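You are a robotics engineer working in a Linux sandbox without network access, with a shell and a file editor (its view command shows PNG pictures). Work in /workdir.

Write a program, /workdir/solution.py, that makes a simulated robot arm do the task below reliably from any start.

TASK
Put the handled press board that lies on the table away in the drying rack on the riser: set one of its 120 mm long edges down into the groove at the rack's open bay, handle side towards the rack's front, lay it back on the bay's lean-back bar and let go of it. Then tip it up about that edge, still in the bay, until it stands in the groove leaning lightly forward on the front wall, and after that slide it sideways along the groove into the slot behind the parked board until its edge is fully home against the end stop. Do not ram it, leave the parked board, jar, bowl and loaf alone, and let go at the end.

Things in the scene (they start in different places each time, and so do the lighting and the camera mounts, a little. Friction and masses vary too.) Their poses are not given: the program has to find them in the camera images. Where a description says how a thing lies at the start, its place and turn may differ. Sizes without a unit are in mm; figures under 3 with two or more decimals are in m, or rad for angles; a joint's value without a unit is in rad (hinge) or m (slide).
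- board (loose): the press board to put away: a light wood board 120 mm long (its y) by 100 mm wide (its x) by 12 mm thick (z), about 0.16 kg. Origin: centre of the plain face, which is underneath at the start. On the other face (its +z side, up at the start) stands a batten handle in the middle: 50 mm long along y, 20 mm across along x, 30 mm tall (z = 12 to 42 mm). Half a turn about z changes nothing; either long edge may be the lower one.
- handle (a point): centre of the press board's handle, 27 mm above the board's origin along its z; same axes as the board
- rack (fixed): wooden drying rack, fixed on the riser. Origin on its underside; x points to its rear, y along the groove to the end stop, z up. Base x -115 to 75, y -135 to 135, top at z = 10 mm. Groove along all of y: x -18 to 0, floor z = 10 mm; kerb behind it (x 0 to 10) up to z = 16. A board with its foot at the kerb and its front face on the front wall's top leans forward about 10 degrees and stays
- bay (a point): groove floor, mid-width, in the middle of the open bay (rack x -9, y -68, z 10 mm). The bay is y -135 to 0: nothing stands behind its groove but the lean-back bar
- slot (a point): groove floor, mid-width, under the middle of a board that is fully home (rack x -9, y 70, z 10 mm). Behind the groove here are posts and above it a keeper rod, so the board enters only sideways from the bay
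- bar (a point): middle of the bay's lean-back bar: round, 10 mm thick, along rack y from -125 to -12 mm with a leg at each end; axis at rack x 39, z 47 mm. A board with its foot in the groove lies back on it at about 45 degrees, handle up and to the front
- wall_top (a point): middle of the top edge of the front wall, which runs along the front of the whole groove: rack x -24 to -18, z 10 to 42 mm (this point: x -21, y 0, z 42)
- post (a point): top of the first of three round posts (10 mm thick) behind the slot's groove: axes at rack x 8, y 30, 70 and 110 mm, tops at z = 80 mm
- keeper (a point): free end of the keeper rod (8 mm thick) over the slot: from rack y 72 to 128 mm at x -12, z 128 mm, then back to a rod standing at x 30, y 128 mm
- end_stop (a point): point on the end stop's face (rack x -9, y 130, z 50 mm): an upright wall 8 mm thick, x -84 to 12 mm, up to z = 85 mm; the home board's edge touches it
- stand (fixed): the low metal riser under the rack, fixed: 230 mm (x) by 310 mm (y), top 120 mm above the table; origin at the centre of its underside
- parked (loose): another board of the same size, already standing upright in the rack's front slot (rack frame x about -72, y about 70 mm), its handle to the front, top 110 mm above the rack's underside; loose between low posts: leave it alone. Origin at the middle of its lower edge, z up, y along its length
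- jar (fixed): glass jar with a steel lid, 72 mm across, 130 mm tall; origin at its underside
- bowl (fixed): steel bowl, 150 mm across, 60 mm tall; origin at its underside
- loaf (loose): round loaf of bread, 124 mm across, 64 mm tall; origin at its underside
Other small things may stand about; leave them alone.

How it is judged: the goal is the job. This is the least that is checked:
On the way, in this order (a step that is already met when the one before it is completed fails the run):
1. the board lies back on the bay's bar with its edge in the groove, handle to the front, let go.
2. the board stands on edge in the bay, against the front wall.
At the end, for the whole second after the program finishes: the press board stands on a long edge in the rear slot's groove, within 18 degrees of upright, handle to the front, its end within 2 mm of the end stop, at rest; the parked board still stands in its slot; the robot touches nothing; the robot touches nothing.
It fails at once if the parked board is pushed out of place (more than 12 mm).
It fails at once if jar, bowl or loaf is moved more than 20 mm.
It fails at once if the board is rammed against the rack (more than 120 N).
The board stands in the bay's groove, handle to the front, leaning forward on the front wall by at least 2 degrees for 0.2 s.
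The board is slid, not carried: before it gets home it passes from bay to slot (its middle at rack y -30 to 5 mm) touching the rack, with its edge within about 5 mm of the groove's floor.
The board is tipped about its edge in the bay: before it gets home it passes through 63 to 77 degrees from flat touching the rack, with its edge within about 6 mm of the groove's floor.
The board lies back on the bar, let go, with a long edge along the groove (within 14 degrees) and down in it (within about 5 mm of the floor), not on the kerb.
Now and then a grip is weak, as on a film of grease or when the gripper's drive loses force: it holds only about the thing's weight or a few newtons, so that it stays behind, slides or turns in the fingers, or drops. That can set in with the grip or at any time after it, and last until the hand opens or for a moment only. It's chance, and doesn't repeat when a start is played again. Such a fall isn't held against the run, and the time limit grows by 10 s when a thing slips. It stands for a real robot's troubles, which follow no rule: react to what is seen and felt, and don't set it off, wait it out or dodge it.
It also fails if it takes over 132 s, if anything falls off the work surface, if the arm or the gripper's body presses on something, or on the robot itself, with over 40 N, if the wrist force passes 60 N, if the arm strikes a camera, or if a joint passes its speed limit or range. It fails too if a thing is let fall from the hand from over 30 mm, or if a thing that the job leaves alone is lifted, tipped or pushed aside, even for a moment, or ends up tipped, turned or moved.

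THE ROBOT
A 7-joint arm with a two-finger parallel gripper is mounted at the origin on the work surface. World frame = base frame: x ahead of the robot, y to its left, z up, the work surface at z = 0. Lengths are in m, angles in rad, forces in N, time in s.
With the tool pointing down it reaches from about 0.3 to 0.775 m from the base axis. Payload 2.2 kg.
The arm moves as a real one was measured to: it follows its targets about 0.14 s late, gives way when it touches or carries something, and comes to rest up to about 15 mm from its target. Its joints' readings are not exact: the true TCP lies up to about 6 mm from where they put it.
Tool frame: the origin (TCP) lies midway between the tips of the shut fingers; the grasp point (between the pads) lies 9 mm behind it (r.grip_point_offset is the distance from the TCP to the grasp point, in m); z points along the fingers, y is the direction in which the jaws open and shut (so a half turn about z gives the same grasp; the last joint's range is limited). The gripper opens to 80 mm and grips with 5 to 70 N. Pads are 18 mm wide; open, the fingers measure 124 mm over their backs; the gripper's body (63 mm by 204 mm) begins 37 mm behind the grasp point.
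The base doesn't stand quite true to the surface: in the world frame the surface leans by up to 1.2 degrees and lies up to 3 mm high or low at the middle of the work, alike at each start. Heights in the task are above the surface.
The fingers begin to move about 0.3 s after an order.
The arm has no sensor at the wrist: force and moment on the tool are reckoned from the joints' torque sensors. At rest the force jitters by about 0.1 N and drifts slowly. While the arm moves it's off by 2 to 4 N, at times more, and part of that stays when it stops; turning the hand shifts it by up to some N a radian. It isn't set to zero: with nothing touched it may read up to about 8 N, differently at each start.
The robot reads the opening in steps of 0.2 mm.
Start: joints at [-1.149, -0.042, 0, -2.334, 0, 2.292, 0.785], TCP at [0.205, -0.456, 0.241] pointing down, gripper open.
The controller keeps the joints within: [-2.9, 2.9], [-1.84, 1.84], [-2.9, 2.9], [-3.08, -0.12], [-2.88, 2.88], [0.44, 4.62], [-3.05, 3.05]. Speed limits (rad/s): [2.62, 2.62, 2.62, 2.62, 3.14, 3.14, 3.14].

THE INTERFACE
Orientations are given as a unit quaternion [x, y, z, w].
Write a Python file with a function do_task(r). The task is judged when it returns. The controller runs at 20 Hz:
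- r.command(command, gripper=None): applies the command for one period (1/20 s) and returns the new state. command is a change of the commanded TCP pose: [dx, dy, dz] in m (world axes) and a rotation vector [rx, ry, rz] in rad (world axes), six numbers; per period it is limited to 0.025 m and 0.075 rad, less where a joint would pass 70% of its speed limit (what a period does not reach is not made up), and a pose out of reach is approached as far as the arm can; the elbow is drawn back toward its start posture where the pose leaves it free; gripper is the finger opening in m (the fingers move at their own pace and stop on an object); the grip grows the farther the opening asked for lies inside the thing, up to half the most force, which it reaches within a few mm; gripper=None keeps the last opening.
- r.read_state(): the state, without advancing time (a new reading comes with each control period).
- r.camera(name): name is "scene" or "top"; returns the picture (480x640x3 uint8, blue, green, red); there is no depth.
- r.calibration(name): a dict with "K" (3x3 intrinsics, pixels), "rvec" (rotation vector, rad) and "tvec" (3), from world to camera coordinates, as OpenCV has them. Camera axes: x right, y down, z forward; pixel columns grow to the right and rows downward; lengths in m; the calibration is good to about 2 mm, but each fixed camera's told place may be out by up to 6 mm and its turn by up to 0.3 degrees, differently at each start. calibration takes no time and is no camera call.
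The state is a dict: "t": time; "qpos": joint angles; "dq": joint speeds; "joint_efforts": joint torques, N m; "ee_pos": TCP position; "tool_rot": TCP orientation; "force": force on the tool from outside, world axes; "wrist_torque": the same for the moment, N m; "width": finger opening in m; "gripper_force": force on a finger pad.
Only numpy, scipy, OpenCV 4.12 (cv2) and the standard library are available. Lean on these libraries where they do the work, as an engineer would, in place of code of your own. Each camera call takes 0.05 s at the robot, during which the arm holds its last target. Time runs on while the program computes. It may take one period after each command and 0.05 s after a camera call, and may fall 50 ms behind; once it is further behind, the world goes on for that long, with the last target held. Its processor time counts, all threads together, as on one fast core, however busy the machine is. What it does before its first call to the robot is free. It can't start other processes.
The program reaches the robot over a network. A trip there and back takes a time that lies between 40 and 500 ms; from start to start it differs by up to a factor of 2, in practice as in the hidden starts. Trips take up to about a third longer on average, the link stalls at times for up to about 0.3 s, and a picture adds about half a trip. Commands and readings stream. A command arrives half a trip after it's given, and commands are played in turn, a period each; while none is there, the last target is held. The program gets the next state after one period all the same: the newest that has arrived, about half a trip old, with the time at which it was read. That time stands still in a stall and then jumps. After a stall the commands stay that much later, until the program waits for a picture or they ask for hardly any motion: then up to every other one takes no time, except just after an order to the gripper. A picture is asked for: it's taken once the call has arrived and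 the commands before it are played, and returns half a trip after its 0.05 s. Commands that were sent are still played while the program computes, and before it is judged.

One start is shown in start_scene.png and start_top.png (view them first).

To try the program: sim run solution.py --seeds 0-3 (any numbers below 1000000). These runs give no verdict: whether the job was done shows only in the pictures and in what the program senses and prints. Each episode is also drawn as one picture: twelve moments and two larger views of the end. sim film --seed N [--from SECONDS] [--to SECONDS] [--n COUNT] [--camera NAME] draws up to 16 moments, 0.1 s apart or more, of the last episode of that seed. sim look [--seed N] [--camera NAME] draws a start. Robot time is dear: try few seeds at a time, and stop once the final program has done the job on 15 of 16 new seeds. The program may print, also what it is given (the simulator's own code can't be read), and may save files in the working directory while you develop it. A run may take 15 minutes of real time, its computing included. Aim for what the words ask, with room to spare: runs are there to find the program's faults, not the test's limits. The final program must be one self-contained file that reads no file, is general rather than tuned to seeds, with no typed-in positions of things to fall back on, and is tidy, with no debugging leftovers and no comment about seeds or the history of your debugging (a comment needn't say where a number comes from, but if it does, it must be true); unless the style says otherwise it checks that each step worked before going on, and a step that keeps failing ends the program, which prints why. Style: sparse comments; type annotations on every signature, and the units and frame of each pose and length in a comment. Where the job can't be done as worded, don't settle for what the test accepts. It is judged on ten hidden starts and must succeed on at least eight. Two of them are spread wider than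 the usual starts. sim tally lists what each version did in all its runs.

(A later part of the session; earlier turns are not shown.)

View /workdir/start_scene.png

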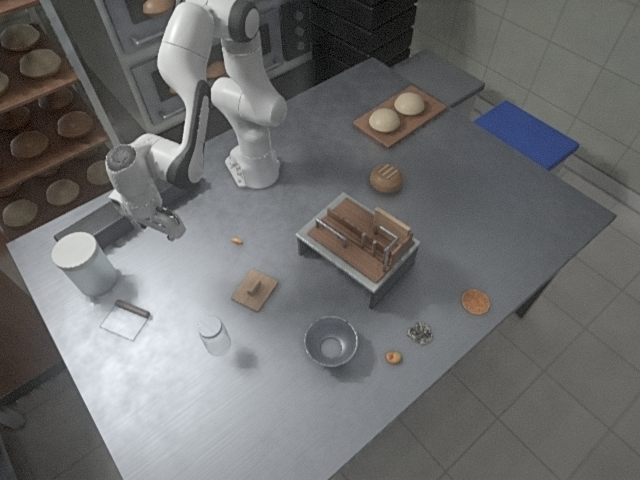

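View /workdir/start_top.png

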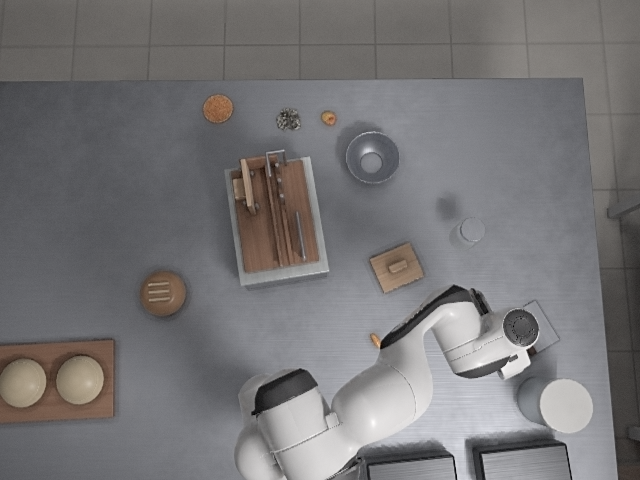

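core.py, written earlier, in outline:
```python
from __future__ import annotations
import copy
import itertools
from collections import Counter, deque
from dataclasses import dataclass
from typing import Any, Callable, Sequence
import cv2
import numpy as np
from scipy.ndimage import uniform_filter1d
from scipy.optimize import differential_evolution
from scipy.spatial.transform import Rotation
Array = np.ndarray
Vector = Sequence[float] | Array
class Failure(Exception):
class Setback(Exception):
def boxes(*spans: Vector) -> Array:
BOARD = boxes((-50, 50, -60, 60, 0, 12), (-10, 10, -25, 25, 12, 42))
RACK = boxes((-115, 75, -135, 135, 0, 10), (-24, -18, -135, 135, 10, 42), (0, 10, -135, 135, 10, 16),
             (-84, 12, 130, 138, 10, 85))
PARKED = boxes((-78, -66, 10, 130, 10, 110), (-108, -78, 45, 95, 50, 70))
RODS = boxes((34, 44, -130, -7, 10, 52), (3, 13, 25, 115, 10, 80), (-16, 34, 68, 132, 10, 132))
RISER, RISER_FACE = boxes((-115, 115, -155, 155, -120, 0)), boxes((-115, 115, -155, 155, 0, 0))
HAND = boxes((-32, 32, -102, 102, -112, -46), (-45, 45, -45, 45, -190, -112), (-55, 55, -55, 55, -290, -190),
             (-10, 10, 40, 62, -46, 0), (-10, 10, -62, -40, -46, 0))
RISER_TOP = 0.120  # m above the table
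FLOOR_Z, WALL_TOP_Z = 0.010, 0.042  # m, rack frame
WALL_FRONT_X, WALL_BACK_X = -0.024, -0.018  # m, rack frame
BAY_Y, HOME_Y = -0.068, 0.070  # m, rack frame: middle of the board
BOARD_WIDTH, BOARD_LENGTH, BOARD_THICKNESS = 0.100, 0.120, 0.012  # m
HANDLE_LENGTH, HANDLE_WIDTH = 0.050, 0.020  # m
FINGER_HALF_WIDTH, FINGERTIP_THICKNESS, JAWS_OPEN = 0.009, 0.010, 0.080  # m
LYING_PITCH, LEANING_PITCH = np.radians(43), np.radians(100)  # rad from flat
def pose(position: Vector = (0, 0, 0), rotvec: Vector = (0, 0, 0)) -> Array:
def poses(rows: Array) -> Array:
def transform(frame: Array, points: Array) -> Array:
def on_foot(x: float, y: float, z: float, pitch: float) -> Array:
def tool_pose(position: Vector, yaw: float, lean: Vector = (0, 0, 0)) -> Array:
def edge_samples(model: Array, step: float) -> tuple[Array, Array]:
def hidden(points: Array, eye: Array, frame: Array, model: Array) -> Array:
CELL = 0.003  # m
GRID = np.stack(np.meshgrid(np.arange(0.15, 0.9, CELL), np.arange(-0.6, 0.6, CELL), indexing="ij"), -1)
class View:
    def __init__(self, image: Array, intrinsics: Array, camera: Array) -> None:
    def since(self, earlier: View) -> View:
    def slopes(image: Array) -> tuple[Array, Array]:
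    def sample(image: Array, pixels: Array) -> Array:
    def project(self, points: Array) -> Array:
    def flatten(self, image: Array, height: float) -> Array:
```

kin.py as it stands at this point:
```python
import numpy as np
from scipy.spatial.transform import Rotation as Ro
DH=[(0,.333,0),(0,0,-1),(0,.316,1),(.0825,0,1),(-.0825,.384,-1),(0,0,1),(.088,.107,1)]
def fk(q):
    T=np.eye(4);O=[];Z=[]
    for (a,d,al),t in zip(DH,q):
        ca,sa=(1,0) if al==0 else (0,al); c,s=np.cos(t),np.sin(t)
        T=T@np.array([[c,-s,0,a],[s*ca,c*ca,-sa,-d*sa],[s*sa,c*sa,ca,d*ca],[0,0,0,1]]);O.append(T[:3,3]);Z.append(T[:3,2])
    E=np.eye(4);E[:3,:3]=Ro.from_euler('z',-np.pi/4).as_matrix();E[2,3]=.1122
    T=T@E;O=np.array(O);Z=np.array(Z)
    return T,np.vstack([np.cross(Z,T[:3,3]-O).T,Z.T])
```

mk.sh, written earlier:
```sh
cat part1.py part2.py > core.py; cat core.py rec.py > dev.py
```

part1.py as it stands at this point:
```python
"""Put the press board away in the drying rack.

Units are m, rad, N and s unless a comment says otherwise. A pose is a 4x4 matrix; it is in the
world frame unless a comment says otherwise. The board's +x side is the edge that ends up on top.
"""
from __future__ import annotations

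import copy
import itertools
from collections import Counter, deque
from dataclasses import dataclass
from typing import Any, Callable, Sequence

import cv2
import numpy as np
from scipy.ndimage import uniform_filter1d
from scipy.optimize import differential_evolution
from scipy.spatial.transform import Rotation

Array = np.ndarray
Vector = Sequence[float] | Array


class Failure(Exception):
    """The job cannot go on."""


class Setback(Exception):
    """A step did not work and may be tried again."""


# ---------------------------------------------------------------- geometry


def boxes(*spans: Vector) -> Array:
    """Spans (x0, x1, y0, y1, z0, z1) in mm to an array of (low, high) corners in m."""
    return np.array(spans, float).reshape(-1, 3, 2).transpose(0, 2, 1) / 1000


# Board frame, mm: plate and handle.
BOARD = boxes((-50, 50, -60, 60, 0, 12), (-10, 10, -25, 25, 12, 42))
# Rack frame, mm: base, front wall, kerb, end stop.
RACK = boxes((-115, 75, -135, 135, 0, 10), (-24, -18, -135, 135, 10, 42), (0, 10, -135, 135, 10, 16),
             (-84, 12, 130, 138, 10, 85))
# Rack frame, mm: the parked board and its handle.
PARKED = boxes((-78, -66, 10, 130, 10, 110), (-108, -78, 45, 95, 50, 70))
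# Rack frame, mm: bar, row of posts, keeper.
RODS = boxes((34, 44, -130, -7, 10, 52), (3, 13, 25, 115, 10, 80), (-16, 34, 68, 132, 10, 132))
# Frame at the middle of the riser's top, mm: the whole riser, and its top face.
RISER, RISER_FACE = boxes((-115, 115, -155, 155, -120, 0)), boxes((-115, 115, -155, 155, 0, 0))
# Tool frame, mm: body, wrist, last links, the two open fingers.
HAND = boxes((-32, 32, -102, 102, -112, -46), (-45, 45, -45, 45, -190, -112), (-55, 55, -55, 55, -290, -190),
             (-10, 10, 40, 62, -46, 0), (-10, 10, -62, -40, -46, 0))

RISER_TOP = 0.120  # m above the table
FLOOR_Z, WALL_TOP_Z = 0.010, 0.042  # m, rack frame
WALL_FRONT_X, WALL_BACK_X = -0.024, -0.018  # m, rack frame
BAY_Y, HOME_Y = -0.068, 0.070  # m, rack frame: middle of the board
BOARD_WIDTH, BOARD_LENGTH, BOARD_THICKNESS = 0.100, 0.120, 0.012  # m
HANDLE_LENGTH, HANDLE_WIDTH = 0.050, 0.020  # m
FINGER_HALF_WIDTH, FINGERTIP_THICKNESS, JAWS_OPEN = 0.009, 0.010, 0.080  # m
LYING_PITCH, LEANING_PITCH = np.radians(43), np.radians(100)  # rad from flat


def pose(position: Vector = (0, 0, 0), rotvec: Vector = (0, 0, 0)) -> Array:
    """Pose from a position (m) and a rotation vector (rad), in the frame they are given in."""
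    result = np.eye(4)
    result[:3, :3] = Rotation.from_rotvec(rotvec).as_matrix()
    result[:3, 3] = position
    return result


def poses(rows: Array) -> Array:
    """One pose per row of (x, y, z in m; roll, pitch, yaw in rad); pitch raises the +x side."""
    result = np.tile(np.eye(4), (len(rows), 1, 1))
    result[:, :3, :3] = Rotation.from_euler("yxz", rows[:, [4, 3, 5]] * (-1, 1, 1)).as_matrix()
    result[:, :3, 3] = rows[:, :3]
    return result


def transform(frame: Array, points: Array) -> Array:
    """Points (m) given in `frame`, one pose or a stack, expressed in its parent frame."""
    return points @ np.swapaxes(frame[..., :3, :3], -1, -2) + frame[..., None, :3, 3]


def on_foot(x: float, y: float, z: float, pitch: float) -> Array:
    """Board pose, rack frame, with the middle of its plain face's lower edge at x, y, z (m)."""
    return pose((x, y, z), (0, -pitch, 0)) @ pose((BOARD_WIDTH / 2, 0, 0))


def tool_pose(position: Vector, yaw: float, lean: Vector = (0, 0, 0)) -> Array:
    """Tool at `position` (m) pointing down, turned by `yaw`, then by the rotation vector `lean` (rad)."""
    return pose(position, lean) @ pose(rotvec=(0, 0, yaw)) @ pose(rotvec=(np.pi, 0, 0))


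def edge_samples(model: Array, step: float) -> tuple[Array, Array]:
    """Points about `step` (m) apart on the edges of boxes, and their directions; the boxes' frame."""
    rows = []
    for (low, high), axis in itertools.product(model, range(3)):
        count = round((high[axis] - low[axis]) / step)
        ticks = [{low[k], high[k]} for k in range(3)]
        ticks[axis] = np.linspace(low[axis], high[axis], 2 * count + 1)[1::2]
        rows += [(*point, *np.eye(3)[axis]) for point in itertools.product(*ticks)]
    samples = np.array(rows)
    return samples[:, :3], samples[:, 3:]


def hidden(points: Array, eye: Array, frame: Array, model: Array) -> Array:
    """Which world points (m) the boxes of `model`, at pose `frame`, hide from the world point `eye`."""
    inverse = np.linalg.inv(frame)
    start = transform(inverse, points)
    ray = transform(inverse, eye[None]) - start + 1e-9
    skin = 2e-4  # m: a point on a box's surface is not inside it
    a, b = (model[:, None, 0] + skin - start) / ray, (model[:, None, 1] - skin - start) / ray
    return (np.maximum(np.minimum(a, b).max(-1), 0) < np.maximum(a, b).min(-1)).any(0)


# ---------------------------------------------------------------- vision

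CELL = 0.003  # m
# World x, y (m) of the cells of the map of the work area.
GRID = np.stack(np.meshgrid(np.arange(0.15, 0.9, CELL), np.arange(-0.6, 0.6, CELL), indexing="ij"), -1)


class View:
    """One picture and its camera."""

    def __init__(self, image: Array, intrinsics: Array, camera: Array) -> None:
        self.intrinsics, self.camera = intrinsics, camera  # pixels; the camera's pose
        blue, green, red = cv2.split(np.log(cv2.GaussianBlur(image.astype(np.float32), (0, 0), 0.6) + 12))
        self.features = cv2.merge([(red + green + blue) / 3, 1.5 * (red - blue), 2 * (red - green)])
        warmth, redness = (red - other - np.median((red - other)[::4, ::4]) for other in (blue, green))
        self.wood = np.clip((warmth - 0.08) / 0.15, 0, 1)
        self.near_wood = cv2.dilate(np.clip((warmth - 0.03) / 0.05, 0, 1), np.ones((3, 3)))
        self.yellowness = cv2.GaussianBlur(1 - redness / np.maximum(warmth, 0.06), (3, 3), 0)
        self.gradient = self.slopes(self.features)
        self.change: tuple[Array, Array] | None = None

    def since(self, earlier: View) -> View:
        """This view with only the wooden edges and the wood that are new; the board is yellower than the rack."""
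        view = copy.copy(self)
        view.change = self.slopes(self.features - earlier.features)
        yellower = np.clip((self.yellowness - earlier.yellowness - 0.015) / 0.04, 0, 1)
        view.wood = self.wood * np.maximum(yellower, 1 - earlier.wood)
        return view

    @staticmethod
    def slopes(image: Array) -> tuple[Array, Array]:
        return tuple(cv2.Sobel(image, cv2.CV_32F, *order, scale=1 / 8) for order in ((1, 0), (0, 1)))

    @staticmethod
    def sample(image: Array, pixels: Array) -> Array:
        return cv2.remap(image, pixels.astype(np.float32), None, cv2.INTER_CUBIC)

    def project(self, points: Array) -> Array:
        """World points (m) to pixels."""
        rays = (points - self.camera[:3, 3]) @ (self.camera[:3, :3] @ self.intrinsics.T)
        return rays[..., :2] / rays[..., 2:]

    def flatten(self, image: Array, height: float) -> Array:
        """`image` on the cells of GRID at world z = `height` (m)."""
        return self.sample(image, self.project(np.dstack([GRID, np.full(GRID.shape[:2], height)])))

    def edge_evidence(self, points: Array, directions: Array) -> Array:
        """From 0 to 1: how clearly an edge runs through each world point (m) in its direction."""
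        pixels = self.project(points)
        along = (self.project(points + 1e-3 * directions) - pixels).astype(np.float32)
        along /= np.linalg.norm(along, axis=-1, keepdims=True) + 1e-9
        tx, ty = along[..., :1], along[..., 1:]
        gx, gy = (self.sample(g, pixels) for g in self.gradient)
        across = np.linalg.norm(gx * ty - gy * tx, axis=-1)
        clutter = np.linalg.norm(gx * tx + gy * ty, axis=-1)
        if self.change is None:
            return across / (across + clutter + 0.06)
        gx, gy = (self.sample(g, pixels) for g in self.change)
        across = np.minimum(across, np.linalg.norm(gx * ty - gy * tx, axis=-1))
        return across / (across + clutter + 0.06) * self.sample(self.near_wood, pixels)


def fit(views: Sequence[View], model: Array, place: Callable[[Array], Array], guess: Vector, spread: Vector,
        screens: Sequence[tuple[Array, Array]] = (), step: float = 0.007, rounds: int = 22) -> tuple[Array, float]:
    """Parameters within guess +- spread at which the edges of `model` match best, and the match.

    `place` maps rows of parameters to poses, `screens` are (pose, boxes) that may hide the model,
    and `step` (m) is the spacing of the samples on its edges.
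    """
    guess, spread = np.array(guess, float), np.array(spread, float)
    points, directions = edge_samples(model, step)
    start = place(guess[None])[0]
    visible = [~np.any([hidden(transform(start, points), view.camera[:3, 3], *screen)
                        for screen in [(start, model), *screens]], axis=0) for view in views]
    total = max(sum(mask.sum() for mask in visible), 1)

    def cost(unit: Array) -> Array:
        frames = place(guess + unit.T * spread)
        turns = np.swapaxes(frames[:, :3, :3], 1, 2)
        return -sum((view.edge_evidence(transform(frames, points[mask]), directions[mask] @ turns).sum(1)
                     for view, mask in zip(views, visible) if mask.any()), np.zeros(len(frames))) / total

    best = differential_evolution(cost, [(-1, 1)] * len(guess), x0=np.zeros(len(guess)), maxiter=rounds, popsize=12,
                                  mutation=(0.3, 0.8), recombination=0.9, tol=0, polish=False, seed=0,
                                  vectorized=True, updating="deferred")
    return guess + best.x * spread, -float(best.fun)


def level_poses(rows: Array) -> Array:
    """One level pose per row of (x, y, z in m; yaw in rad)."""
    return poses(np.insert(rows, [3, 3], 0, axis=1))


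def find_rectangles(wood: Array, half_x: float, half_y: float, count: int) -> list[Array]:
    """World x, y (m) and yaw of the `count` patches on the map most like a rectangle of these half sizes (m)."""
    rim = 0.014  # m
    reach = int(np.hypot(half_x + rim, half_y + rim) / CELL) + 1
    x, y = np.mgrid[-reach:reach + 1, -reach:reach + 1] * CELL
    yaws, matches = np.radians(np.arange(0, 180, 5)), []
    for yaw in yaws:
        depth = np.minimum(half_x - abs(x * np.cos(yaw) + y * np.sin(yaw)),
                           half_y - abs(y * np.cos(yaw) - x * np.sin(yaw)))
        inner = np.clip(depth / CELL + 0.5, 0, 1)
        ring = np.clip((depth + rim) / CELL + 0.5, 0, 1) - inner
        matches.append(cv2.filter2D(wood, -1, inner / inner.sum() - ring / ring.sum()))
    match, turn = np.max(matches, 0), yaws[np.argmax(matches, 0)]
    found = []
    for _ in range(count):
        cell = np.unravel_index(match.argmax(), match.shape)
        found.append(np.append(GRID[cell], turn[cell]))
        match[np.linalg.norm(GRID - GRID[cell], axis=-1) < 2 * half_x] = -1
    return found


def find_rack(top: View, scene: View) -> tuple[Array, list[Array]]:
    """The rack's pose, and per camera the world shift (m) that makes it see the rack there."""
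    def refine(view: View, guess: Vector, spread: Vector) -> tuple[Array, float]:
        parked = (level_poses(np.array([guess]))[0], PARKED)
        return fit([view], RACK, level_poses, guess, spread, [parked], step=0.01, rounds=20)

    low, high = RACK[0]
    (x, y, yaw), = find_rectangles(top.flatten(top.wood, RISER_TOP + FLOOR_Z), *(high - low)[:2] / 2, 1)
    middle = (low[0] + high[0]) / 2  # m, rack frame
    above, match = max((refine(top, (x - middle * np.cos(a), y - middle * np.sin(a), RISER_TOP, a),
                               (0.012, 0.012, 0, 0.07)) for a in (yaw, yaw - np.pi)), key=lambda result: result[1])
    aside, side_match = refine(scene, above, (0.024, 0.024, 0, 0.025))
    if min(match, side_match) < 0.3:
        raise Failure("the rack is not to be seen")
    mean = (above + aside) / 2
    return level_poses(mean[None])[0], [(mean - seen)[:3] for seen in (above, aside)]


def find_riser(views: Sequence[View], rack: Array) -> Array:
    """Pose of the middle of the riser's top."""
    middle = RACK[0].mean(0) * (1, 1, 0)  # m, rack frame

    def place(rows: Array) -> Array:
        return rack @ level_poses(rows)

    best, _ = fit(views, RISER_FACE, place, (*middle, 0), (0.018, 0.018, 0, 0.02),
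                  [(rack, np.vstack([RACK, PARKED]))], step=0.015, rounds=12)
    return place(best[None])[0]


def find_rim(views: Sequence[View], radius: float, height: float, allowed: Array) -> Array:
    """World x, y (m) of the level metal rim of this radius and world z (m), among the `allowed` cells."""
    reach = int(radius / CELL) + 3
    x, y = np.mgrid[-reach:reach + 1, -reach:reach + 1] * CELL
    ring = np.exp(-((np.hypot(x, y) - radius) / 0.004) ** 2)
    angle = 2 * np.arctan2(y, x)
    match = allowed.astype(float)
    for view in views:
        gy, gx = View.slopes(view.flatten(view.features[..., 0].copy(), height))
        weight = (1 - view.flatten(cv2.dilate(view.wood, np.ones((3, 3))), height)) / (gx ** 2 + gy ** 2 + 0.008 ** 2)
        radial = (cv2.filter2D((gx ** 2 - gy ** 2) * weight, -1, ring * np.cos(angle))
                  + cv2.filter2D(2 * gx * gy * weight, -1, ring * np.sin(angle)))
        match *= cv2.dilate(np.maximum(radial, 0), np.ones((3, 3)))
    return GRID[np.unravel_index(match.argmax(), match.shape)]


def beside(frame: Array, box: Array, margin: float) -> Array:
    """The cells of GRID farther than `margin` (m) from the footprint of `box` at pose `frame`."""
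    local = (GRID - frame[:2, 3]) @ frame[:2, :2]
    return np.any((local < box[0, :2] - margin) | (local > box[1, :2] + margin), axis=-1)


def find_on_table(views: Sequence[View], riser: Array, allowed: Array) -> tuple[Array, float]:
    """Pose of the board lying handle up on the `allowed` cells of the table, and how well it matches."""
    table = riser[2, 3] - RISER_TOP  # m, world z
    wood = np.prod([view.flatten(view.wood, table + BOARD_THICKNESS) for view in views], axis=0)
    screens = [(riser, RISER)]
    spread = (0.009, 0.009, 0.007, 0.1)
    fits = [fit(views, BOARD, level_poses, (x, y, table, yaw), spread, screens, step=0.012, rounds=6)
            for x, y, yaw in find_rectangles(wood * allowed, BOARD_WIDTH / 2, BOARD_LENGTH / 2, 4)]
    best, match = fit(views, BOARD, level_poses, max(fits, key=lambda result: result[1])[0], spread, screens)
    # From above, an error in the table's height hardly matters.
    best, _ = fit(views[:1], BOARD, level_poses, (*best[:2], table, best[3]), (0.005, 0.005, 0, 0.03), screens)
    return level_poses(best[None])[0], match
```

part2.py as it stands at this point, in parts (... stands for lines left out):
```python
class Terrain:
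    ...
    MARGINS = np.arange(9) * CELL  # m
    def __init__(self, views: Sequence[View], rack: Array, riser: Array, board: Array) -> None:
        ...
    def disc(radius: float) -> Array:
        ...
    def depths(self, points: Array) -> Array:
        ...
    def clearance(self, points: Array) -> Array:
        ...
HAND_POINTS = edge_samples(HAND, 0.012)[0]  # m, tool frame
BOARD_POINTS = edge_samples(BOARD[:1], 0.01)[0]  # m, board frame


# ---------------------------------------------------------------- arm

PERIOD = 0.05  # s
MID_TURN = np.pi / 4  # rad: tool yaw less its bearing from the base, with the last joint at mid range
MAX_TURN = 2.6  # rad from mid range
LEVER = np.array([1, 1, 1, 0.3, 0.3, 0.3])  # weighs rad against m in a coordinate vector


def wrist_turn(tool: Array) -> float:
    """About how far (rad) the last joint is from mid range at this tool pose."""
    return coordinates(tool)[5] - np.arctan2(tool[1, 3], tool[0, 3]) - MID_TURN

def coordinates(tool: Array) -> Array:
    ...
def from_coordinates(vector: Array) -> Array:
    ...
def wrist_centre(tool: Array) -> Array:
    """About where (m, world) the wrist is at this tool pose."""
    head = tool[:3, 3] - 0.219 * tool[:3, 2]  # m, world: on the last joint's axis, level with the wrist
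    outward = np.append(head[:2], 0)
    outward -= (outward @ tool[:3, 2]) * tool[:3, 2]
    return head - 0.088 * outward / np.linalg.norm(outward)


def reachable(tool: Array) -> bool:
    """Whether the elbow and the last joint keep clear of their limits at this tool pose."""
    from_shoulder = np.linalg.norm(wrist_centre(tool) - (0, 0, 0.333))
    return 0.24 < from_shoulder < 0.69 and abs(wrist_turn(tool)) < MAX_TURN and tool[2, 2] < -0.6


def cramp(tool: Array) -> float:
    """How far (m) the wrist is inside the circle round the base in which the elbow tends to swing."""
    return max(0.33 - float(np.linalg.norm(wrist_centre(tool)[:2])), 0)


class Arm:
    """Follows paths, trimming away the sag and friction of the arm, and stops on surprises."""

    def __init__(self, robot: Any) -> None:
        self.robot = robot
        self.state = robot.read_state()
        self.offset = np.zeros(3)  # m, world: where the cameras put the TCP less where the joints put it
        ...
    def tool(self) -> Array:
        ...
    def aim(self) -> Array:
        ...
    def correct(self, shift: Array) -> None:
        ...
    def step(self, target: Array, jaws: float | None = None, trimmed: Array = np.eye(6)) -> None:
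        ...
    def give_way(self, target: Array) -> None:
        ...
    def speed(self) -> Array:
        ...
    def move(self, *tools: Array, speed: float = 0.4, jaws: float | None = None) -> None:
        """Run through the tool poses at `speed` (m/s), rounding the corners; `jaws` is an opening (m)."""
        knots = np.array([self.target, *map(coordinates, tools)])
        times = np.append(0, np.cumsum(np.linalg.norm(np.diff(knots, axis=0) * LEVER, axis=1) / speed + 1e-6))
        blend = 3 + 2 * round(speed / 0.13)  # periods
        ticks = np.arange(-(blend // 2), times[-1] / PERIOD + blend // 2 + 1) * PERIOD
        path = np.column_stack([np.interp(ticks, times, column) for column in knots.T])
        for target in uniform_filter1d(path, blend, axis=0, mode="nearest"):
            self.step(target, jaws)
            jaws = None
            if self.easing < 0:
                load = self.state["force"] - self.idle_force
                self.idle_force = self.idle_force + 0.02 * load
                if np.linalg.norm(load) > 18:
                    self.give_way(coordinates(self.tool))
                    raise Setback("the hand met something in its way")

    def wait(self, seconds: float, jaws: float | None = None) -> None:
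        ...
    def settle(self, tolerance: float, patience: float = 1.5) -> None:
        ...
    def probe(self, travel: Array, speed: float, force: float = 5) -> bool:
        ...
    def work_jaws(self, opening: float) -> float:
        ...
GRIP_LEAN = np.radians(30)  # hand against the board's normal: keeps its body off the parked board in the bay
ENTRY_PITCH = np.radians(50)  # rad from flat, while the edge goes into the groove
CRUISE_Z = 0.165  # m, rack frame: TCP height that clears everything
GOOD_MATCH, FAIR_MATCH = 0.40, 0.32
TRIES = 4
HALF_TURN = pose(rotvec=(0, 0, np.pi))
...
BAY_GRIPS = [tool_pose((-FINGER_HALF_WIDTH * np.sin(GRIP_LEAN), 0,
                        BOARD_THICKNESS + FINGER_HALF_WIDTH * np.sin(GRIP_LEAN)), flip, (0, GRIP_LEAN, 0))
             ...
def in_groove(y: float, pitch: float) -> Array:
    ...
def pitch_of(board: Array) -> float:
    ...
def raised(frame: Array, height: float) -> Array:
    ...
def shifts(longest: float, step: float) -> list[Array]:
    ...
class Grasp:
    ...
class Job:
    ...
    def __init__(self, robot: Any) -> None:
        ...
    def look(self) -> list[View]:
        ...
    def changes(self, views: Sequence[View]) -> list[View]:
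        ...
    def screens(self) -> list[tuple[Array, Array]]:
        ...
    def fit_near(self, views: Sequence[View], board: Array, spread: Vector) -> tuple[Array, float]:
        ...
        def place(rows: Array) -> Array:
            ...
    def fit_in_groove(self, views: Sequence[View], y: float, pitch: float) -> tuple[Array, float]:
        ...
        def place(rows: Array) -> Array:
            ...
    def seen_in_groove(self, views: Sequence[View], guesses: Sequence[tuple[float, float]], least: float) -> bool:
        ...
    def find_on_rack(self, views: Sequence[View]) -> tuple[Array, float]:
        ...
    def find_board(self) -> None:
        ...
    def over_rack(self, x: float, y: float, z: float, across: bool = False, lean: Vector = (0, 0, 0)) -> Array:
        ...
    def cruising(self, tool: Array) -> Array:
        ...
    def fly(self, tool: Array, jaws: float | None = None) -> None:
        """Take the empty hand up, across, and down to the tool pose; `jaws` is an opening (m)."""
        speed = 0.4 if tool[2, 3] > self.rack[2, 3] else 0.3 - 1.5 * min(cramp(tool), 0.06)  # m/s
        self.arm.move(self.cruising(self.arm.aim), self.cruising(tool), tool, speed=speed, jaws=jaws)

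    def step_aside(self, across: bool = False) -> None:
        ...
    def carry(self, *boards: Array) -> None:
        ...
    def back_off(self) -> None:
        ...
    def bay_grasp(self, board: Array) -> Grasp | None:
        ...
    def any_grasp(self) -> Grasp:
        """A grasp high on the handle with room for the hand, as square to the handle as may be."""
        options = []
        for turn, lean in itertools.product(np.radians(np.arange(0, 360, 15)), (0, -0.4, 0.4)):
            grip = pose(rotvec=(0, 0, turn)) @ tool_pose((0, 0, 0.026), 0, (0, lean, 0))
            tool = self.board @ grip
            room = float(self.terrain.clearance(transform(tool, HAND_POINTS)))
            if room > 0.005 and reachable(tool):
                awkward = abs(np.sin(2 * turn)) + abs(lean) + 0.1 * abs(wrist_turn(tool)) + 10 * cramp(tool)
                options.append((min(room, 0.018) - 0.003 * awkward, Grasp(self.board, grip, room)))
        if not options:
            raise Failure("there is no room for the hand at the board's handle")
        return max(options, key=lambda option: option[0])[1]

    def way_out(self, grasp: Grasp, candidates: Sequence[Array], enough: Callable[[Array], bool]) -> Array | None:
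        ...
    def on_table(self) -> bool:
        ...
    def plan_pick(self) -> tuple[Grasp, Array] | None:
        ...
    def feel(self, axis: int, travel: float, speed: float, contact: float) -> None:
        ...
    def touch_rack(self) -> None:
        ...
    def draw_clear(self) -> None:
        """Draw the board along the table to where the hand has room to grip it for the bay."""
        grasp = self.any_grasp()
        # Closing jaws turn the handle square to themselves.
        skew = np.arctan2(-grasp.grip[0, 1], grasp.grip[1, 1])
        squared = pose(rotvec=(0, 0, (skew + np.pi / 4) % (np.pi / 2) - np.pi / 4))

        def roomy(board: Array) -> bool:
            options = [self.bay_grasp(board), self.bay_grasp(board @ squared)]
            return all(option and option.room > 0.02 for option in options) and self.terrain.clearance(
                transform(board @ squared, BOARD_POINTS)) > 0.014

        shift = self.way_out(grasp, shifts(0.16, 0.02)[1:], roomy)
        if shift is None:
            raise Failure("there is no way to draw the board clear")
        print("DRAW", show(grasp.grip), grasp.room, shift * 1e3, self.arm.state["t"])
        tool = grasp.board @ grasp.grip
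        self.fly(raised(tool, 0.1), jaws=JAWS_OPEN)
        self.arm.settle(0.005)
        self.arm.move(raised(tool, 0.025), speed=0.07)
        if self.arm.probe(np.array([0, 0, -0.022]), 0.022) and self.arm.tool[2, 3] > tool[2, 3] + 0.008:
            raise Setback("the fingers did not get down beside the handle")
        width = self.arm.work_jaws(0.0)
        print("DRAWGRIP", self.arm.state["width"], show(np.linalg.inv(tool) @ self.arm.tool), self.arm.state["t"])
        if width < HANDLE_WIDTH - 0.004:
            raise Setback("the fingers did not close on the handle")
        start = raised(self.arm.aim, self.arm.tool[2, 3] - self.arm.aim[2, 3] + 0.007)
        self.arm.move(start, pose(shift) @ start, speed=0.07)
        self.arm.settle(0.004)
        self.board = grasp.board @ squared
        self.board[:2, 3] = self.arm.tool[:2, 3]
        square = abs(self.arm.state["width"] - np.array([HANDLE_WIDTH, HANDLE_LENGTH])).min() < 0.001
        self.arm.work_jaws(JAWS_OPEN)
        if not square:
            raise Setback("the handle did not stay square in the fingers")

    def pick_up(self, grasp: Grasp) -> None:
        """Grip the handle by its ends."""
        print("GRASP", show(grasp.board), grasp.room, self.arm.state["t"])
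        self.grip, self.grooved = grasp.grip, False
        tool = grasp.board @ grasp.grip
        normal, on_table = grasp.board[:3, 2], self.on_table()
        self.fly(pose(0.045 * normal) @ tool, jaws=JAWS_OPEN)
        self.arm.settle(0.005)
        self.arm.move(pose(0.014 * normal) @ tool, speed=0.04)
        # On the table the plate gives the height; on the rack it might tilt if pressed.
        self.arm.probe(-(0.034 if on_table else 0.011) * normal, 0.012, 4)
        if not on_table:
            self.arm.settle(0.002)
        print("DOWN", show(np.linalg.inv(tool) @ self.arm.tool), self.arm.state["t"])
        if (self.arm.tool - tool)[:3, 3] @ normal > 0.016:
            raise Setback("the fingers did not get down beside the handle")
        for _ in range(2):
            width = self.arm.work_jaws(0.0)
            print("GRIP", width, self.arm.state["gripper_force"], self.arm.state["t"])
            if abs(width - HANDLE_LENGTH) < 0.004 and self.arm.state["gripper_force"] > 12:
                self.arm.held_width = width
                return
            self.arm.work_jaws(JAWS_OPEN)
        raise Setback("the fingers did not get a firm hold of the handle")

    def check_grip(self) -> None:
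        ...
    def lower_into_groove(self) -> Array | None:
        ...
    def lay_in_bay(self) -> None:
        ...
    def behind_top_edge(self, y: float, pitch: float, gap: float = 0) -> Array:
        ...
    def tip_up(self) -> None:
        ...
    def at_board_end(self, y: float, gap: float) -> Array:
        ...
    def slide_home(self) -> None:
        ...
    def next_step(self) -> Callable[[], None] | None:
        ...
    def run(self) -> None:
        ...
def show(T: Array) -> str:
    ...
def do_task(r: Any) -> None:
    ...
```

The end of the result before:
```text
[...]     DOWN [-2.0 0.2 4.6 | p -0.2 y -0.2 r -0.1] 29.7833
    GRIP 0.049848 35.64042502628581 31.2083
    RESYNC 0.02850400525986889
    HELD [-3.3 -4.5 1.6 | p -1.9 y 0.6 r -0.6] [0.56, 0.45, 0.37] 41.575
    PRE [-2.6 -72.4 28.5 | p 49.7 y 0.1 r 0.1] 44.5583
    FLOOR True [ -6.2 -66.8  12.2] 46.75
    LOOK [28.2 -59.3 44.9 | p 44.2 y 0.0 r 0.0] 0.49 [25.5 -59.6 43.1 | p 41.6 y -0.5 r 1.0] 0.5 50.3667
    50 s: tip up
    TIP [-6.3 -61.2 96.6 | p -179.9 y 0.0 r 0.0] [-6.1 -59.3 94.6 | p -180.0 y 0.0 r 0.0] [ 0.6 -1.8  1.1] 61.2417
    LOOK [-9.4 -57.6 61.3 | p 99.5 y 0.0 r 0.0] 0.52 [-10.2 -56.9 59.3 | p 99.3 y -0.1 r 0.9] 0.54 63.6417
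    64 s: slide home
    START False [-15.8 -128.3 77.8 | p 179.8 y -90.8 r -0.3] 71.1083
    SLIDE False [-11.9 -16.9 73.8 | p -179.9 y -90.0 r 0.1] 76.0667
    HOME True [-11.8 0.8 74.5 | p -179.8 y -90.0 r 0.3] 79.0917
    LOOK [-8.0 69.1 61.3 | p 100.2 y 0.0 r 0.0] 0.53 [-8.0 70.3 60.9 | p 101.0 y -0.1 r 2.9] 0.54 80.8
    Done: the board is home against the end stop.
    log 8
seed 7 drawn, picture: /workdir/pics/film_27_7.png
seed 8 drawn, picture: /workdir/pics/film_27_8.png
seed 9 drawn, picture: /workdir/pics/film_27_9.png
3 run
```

```bash
cd /workdir; cat > ik.py <<'E'
import pickle
from core import *
from kin import fk
np.set_printoptions(precision=2,suppress=True,linewidth=200)
lim=np.array([2.62]*4+[3.14]*3)
def simu(q,path,k):
    out=[]
    for v in path:
        T,J=fk(q); G=from_coordinates(v); e=np.r_[G[:3,3]-T[:3,3],Rotation.from_matrix(G[:3,:3]@T[:3,:3].T).as_rotvec()]
        P=np.linalg.pinv(J); pull=np.zeros(7); pull[2]=-k*.05*q[2]
        dq=P@(e-J@pull)+pull; q=q+dq; out.append(np.r_[q,np.abs(dq/lim).max()*20])
    return np.array(out)
for r,a,b in((5,17.9,22.5),(8,17.9,23),(8,30.9,37),(7,16.6,22),(7,27.3,33),(4,41.6,47),(4,3,8)):
    S=[s for s in pickle.load(open(f'data/r{r}.pkl','rb'))['steps'] if a<s[0]['t']<b]
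    path=[s[1]-np.r_[s[3],0,0,0] for s in S]; q=S[0][0]['qpos']; q=simu(q,[path[0]]*3,0)[-1,:7]
    real=np.array([np.abs(s[0]['dq']/lim).max() for s in S]); print(r,'real',real[14::6],S[-1][0]['qpos'])
    for k in (0.4,.8): o=simu(q,path,k); print(' ',k,' ',o[:-14:6,7],o[-14,:7])
E
python3 ik.py
```

```text
5 real [0.03 0.14 0.29 0.19 0.21 0.17 0.21 0.26 0.69 0.59 0.06 0.   0.11] [ 1.26 -0.48 -1.75 -2.84  0.48  3.32 -0.59]
  0.4   [0.   0.09 0.27 0.2  0.19 0.19 0.18 0.23 0.63 0.79 0.05 0.03 0.03] [ 1.48 -0.66 -1.93 -2.76  0.71  3.45 -0.86]
  0.8   [0.   0.09 0.27 0.2  0.19 0.19 0.17 0.21 0.62 0.71 0.06 0.05 0.05] [ 1.47 -0.72 -1.88 -2.72  0.92  3.48 -1.07]
8 real [0.03 0.08 0.22 0.13 0.1  0.1  0.11 0.11 0.1  0.08 0.1  0.1  0.12 0.18 0.58] [ 0.55 -0.4  -1.01 -2.88  0.57  3.06 -0.54]
  0.4   [0.   0.03 0.21 0.19 0.11 0.1  0.1  0.1  0.1  0.09 0.09 0.1  0.12 0.14 0.39] [ 0.57 -0.33 -0.99 -2.83  0.62  3.03 -0.55]
  0.8   [0.   0.03 0.21 0.19 0.11 0.1  0.1  0.11 0.11 0.1  0.08 0.09 0.11 0.14 0.36] [ 0.49 -0.29 -0.88 -2.81  0.8   3.   -0.68]
8 real [0.   0.03 0.42 0.7  0.51 0.1  0.13 0.14 0.19 0.2  0.2  0.11 0.18 0.26 0.38 0.34 0.19 0.04 0.01] [ 0.58  0.07 -0.08 -2.3  -0.34  2.22 -0.2 ]
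  0.4   [0.05 0.05 0.25 0.67 1.05 0.14 0.11 0.14 0.16 0.18 0.19 0.19 0.12 0.14 0.36 0.36 0.29 0.09 0.  ] [ 0.51  0.03  0.01 -2.27 -0.38  2.13 -0.15]
  0.8   [0.1  0.09 0.25 0.63 1.   0.15 0.11 0.13 0.15 0.17 0.18 0.18 0.12 0.14 0.36 0.37 0.31 0.1  0.02] [ 0.4   0.03  0.12 -2.27 -0.38  2.13 -0.15]
7 real [0.02 0.15 0.21 0.12 0.14 0.15 0.14 0.13 0.13 0.14 0.22 0.25 0.1  0.01 0.01 0.01] [-0.39  0.36 -0.18 -2.31 -0.43  2.29  0.24]
  0.4   [0.   0.05 0.3  0.18 0.13 0.13 0.13 0.12 0.12 0.14 0.16 0.23 0.19 0.01 0.01 0.01] [-0.37  0.38 -0.19 -2.29 -0.43  2.27  0.26]
  0.8   [0.   0.05 0.3  0.18 0.13 0.14 0.14 0.13 0.12 0.14 0.16 0.22 0.19 0.02 0.02 0.02] [-0.44  0.37 -0.12 -2.29 -0.46  2.25  0.28]
7 real [0.   0.17 0.24 0.18 0.16 0.2  0.19 0.19 0.17 0.19 0.19 0.18 0.15 0.12 0.19 0.33 0.35] [ 0.01 -0.03  0.25 -2.35 -0.13  2.28  2.57]
  0.4   [0.01 0.07 0.24 0.2  0.13 0.19 0.2  0.2  0.19 0.19 0.19 0.18 0.18 0.13 0.11 0.23 0.34] [-0.03 -0.07  0.26 -2.38  0.03  2.31  2.44]
  0.8   [0.02 0.07 0.24 0.2  0.13 0.19 0.2  0.2  0.19 0.19 0.19 0.18 0.18 0.13 0.12 0.23 0.35] [-0.02 -0.07  0.25 -2.38  0.03  2.31  2.45]
4 real [0.01 0.02 0.16 0.25 0.18 0.09 0.11 0.12 0.13 0.15 0.16 0.33 0.37 0.32 0.13 0.07] [-0.17  0.03  0.42 -2.3  -0.37  2.15 -0.11]
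  0.4   [0.01 0.01 0.21 0.22 0.17 0.1  0.08 0.09 0.1  0.13 0.13 0.31 0.39 0.36 0.17 0.05] [-0.29  0.04  0.56 -2.27 -0.39  2.11 -0.09]
  0.8   [0.03 0.03 0.21 0.22 0.17 0.1  0.09 0.1  0.11 0.14 0.15 0.32 0.39 0.34 0.15 0.06] [-0.08  0.03  0.35 -2.27 -0.38  2.11 -0.1 ]
4 real [0.02 0.14 0.24 0.2  0.19 0.25 0.26 0.24 0.2  0.24 0.26 0.2  0.04] [ 0.05  0.01  0.28 -2.46  0.02  2.45 -0.28]
  0.4   [0.01 0.17 0.23 0.21 0.2  0.23 0.24 0.21 0.19 0.23 0.25 0.19 0.03] [-0.07  0.02  0.39 -2.47 -0.01  2.48 -0.26]
  0.8   [0.02 0.17 0.23 0.21 0.2  0.24 0.25 0.22 0.2  0.23 0.25 0.18 0.05] [ 0.04  0.02  0.29 -2.47 -0.01  2.48 -0.26]
```

```bash
cd /workdir; python3 - <<'E'
def rep(a,b,n=1):
    global s
    assert s.count(a)>=1,a
    s=s.replace(a,b)
s=open('part1.py').read()
rep("0.009, 0.010, 0.080","0.009, 0.013, 0.080")
rep("import uniform_filter1d","import maximum_filter1d, uniform_filter1d")
open('part1.py','w').write(s)
s=open('part2.py').read()
rep("""LEVER = np.array""","""SPEED_LIMITS = np.array([2.62, 2.62, 2.62, 2.62, 3.14, 3.14, 3.14])  # rad/s
# Per joint: offset along the link before it (m), twist (quarter turns), offset along its own axis (m).
LINKS = [pose((a, 0, 0), (twist * np.pi / 2, 0, 0)) @ pose((0, 0, d)) for a, twist, d in (
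    (0, 0, 0.333), (0, -1, 0), (0, 1, 0.316), (0.0825, 1, 0), (-0.0825, -1, 0.384), (0, 1, 0), (0.088, 1, 0))]
TOOL_MOUNT = pose((0, 0, 0.2192), (0, 0, -np.pi / 4))  # in the last joint's frame
LEVER = np.array""")
rep("head = tool[:3, 3] - 0.219 * tool[:3, 2]","head = tool[:3, 3] - TOOL_MOUNT[2, 3] * tool[:3, 2]")
rep("head - 0.088 * outward","head - LINKS[6][0, 3] * outward")
rep("wrist_centre(tool) - (0, 0, 0.333))","wrist_centre(tool) - LINKS[0][:3, 3])")
rep('''class Arm:''','''def joint_step(joints: Array, goal: Array) -> Array:
    """The change of the joints (rad) that the controller is expected to make in a period towards the pose `goal`."""
    frames = np.array(list(itertools.accumulate(
        (link @ pose(rotvec=(0, 0, angle)) for link, angle in zip(LINKS, joints)), np.matmul)))
    tool, axes = frames[-1] @ TOOL_MOUNT, frames[:, :3, 2]
    jacobian = np.hstack([np.cross(axes, tool[:3, 3] - frames[:, :3, 3]), axes]).T
    error = np.append(goal[:3, 3] - tool[:3, 3], Rotation.from_matrix(goal[:3, :3] @ tool[:3, :3].T).as_rotvec())
    elbow_pull = np.eye(7)[2] * -0.6 * PERIOD * joints[2]
    return elbow_pull + np.linalg.pinv(jacobian) @ (error - jacobian @ elbow_pull)


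def slowed(path: Array, joints: Array) -> Array:
    """`path` (coordinates, a row a period) stretched where a joint, starting near `joints` (rad), would be fast."""
    for _ in range(3):
        joints = joints + joint_step(joints, from_coordinates(path[0]))
    shares = []
    for target in path:
        change = joint_step(joints, from_coordinates(target))
        joints = joints + change
        shares.append(np.max(abs(change) / PERIOD / SPEED_LIMITS))
    stretch = uniform_filter1d(maximum_filter1d(np.maximum(np.array(shares) / 0.42, 1), 13), 7, mode="nearest")
    periods = np.cumsum(stretch)
    return interpolate(np.arange(1, periods[-1] + 0.999), periods, path)


def interpolate(wanted: Array, times: Array, rows: Array) -> Array:
    return np.column_stack([np.interp(wanted, times, column) for column in rows.T])


class Arm:''')
rep("""        path = np.column_stack([np.interp(ticks, times, column) for column in knots.T])
        for target in uniform_filter1d(path, blend, axis=0, mode="nearest"):""","""        path = uniform_filter1d(interpolate(ticks, times, knots), blend, axis=0, mode="nearest")
        for target in slowed(path, self.state["qpos"]):""")
rep("""        speed = 0.4 if tool[2, 3] > self.rack[2, 3] else 0.3 - 1.5 * min(cramp(tool), 0.06)  # m/s
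""","")
rep("tool, speed=speed, jaws=jaws)","tool, jaws=jaws)")
rep("""        if self.arm.probe(np.array([0, 0, -0.022]), 0.022) and self.arm.tool[2, 3] > tool[2, 3] + 0.008:
""","""        if not self.arm.probe(np.array([0, 0, -0.025]), 0.022):
            self.arm.settle(0.004, 2.5)
        if self.arm.tool[2, 3] > tool[2, 3] + 0.008:
""")
rep("tool_pose((0, 0, 0.026), 0,","tool_pose((0, 0, 0.024), 0,")
rep("-(0.034 if on_table else 0.011) * normal","-(0.045 if on_table else 0.011) * normal")
open('part2.py','w').write(s)
E
sh mk.sh; python3 - <<'E'
from core import *
import time
q=np.array([-1.149, -0.042, 0, -2.334, 0, 2.292, 0.785]); T=tool_pose((.20474,-.45618,.24145),-1.149)
print(joint_step(q,T)); p=np.linspace(coordinates(T),coordinates(tool_pose((.4,.1,.3),1.4)),60); t=time.time(); o=slowed(p,q); print(len(o),time.time()-t,abs(o[-1]-p[-1]).max())
E
sim run dev.py --seeds 7;sim run dev.py --seeds 9-10
```

```text
[ 2.58108447e-05 -9.71327312e-05  4.49756807e-05  5.02915892e-05
  2.51450647e-06 -1.47424320e-04  4.67249959e-04]
60 0.012095928192138672 0.0
seed 7: ran (96.13 s, 1.72 s of it while the program computed)
  peaks (forces smoothed over 0.04 s; joint_speed as a share of its limit): {'wrist_N': 16.58, 'joint_speed': 0.42}
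  printed:
    1 s: touch rack
    TOUCH 2 -6.0 [-52.6 -111.4 16.0 | p -179.9 y -0.1 r 0.1] 10.1583
    TOUCH 0 -2.5 [-30.5 -108.2 29.9 | p -179.9 y -0.5 r -0.0] 13.35
    TOUCH 1 -4.4 [-18.9 -143.6 32.8 | p 179.3 y -0.0 r 0.2] 17.8917
    18 s: draw clear
    DRAW [0.0 0.0 24.0 | p -180.0 y -90.0 r 0.0] 0.024 [20.  34.6  0. ] 18.3
    DRAWGRIP 0.01984 [-0.7 -0.5 1.7 | p 0.0 y -0.0 r -0.0] 29.325
    33 s: lay in bay
    GRASP [469.5 -247.1 0.0 | p -0.0 y -176.8 r 0.0] 0.018000000000000002 33.1917
    DOWN [-1.4 0.1 3.9 | p -0.3 y 0.0 r -0.1] 41.6333
    GRIP 0.050096 7.0730743277817965 43.0
    GRIP 0.049848 35.2032000082545 45.4
    HELD [6.4 -0.5 2.4 | p 1.7 y 0.1 r -0.5] [0.55, 0.45, 0.41] 53.425
    PRE [-3.7 -65.8 25.2 | p 50.4 y -0.0 r -0.1] 56.6667
    FLOOR True [ -4.9 -69.8  16.4] 58.9667
    LOOK [27.6 -66.2 43.0 | p 41.3 y 0.0 r 0.0] 0.5 [29.5 -66.3 51.4 | p 42.0 y 0.3 r 1.5] 0.53 62.775
    63 s: tip up
    TIP [-4.3 -66.1 94.5 | p 179.7 y 0.0 r -0.0] [-6.1 -66.2 94.6 | p 180.0 y 0.0 r 0.0] [-0.4 -1.4  0.1] 73.5917
    LOOK [-7.1 -66.5 61.4 | p 102.4 y 0.0 r 0.0] 0.58 [-6.7 -66.6 66.7 | p 100.3 y -0.7 r 1.2] 0.61 76.1917
    76 s: slide home
    START False [-14.3 -135.1 74.8 | p 179.9 y -91.1 r -0.3] 83.2167
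    SLIDE False [-10.5 -15.1 73.7 | p -179.9 y -90.1 r 0.1] 88.4833
    HOME True [-10.1 2.2 74.3 | p -179.7 y -89.9 r 0.4] 91.4083
    LOOK [-7.2 70.9 61.3 | p 100.3 y 0.0 r 0.0] 0.5 [-5.3 69.6 65.7 | p 98.6 y -0.5 r 0.8] 0.52 93.1167
    Done: the board is home against the end stop.
    log 9
seed 7 drawn, picture: /workdir/pics/film_28_7.png
1 run
seed 9: ran (82.28 s, 1.87 s of it while the program computed)
  peaks (forces smoothed over 0.04 s; joint_speed as a share of its limit): {'wrist_N': 16.89, 'joint_speed': 0.42}
  printed:
    1 s: touch rack
    TOUCH 2 -5.8 [-52.4 -111.4 15.8 | p -179.9 y -0.0 r 0.1] 10.1333
    TOUCH 0 -6.0 [-27.0 -108.3 30.0 | p -180.0 y -0.2 r -0.1] 13.425
    TOUCH 1 -1.7 [-21.2 -146.3 32.3 | p 179.5 y -0.1 r 0.2] 17.7083
    18 s: lay in bay
    GRASP [395.7 -155.9 0.0 | p -0.0 y -163.9 r 0.0] 0.024 18.1
    DOWN [-2.0 0.2 4.6 | p -0.1 y -0.1 r -0.1] 28.3167
    GRIP 0.049848 35.75044386256195 29.7417
    HELD [-0.7 -2.1 2.1 | p -2.4 y 0.3 r -0.5] [0.58, 0.49, 0.4] 39.8417
    PRE [-2.7 -68.4 25.1 | p 50.2 y -0.2 r -0.3] 42.2667
    FLOOR True [ -8.  -66.5  12.2] 45.125
    LOOK [26.2 -59.6 43.6 | p 42.2 y 0.0 r 0.0] 0.5 [26.0 -59.2 42.0 | p 42.6 y -0.8 r 0.8] 0.5 48.7667
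    49 s: tip up
    TIP [-6.0 -61.6 96.9 | p -180.0 y 0.1 r 0.1] [-6.1 -59.6 94.6 | p -180.0 y -0.0 r 0.0] [-1.1 -0.7  0.7] 59.7083
    LOOK [-8.4 -58.0 61.4 | p 101.0 y 0.0 r 0.0] 0.52 [-9.5 -57.6 61.0 | p 99.3 y -0.8 r 2.1] 0.52 62.325
    62 s: slide home
    START False [-15.1 -127.9 76.0 | p 179.8 y -90.7 r -0.3] 69.8
    SLIDE False [-11.0 -16.3 73.5 | p -179.8 y -90.0 r 0.2] 74.7833
    HOME True [-11.0 0.3 74.3 | p -179.8 y -89.9 r 0.2] 77.6
    LOOK [-7.3 69.5 61.4 | p 101.4 y 0.0 r 0.0] 0.53 [-8.0 70.3 60.2 | p 101.5 y -0.2 r 1.6] 0.54 79.275
    Done: the board is home against the end stop.
    log 10
seed 10: ran (88.76 s, 2.0 s of it while the program computed)
  peaks (forces smoothed over 0.04 s; joint_speed as a share of its limit): {'wrist_N': 20.36, 'joint_speed': 0.42}
  printed:
    1 s: touch rack
    TOUCH 2 -5.3 [-52.5 -111.0 15.3 | p -179.8 y 0.1 r 0.2] 10.2083
    TOUCH 0 -6.5 [-26.5 -107.8 31.4 | p -179.6 y -0.2 r -0.0] 13.6167
    TOUCH 1 -2.8 [-18.0 -145.2 32.4 | p 179.7 y 0.0 r 0.5] 18.1167
    19 s: lay in bay
    GRASP [406.6 -97.3 0.0 | p -0.0 y -101.2 r 0.0] 0.024 18.5083
    DOWN [-1.8 0.6 2.8 | p -0.0 y 0.0 r 0.0] 26.2333
    GRIP 0.049848 34.79915499687195 27.775
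    HELD [-10.6 -0.1 -5.6 | p -5.7 y 0.2 r 0.5] [0.36, 0.34, 0.28] 33.9917
    PRE [-3.9 -68.1 23.4 | p 49.8 y -0.0 r -0.2] 36.3083
    FLOOR False [-12.  -67.2   0.3] 40.8917
    HELD [12.6 -0.8 6.6 | p 5.7 y 0.4 r 0.6] [0.4, 0.34, 0.3] 45.325
    PRE [-0.9 -71.0 27.7 | p 50.4 y 0.1 r 0.1] 49.025
    FLOOR True [ -5.5 -68.9  11.3] 51.625
    LOOK [29.0 -65.3 44.2 | p 43.2 y -0.0 r 0.0] 0.45 [29.6 -64.7 46.7 | p 42.5 y -0.3 r 2.6] 0.47 55.375
    55 s: tip up
    TIP [-6.1 -66.0 95.2 | p -180.0 y 0.1 r -0.0] [-6.1 -65.3 94.6 | p -180.0 y -0.0 r 0.0] [ 0.4 -0.8  3.1] 66.2833
    LOOK [-8.1 -63.7 61.3 | p 100.2 y -0.0 r 0.0] 0.48 [-9.2 -63.2 61.5 | p 99.3 y -1.1 r 2.0] 0.49 68.8667
    69 s: slide home
    START False [-16.2 -133.3 74.1 | p 179.9 y -90.6 r -0.2] 76.2417
    SLIDE False [-11.1 -15.6 74.2 | p -179.4 y -89.8 r 0.6] 81.4083
    HOME True [-11.9 1.4 74.7 | p -179.9 y -90.0 r 0.1] 83.9333
    LOOK [-8.8 67.7 61.3 | p 99.3 y -0.0 r 0.0] 0.41 [-8.9 68.9 56.7 | p 97.8 y -1.2 r 2.2] 0.43 85.6417
    Done: the board is home against the end stop.
    log 11
seed 9 drawn, picture: /workdir/pics/film_30_9.png
seed 10 drawn, picture: /workdir/pics/film_30_10.png
2 run
```

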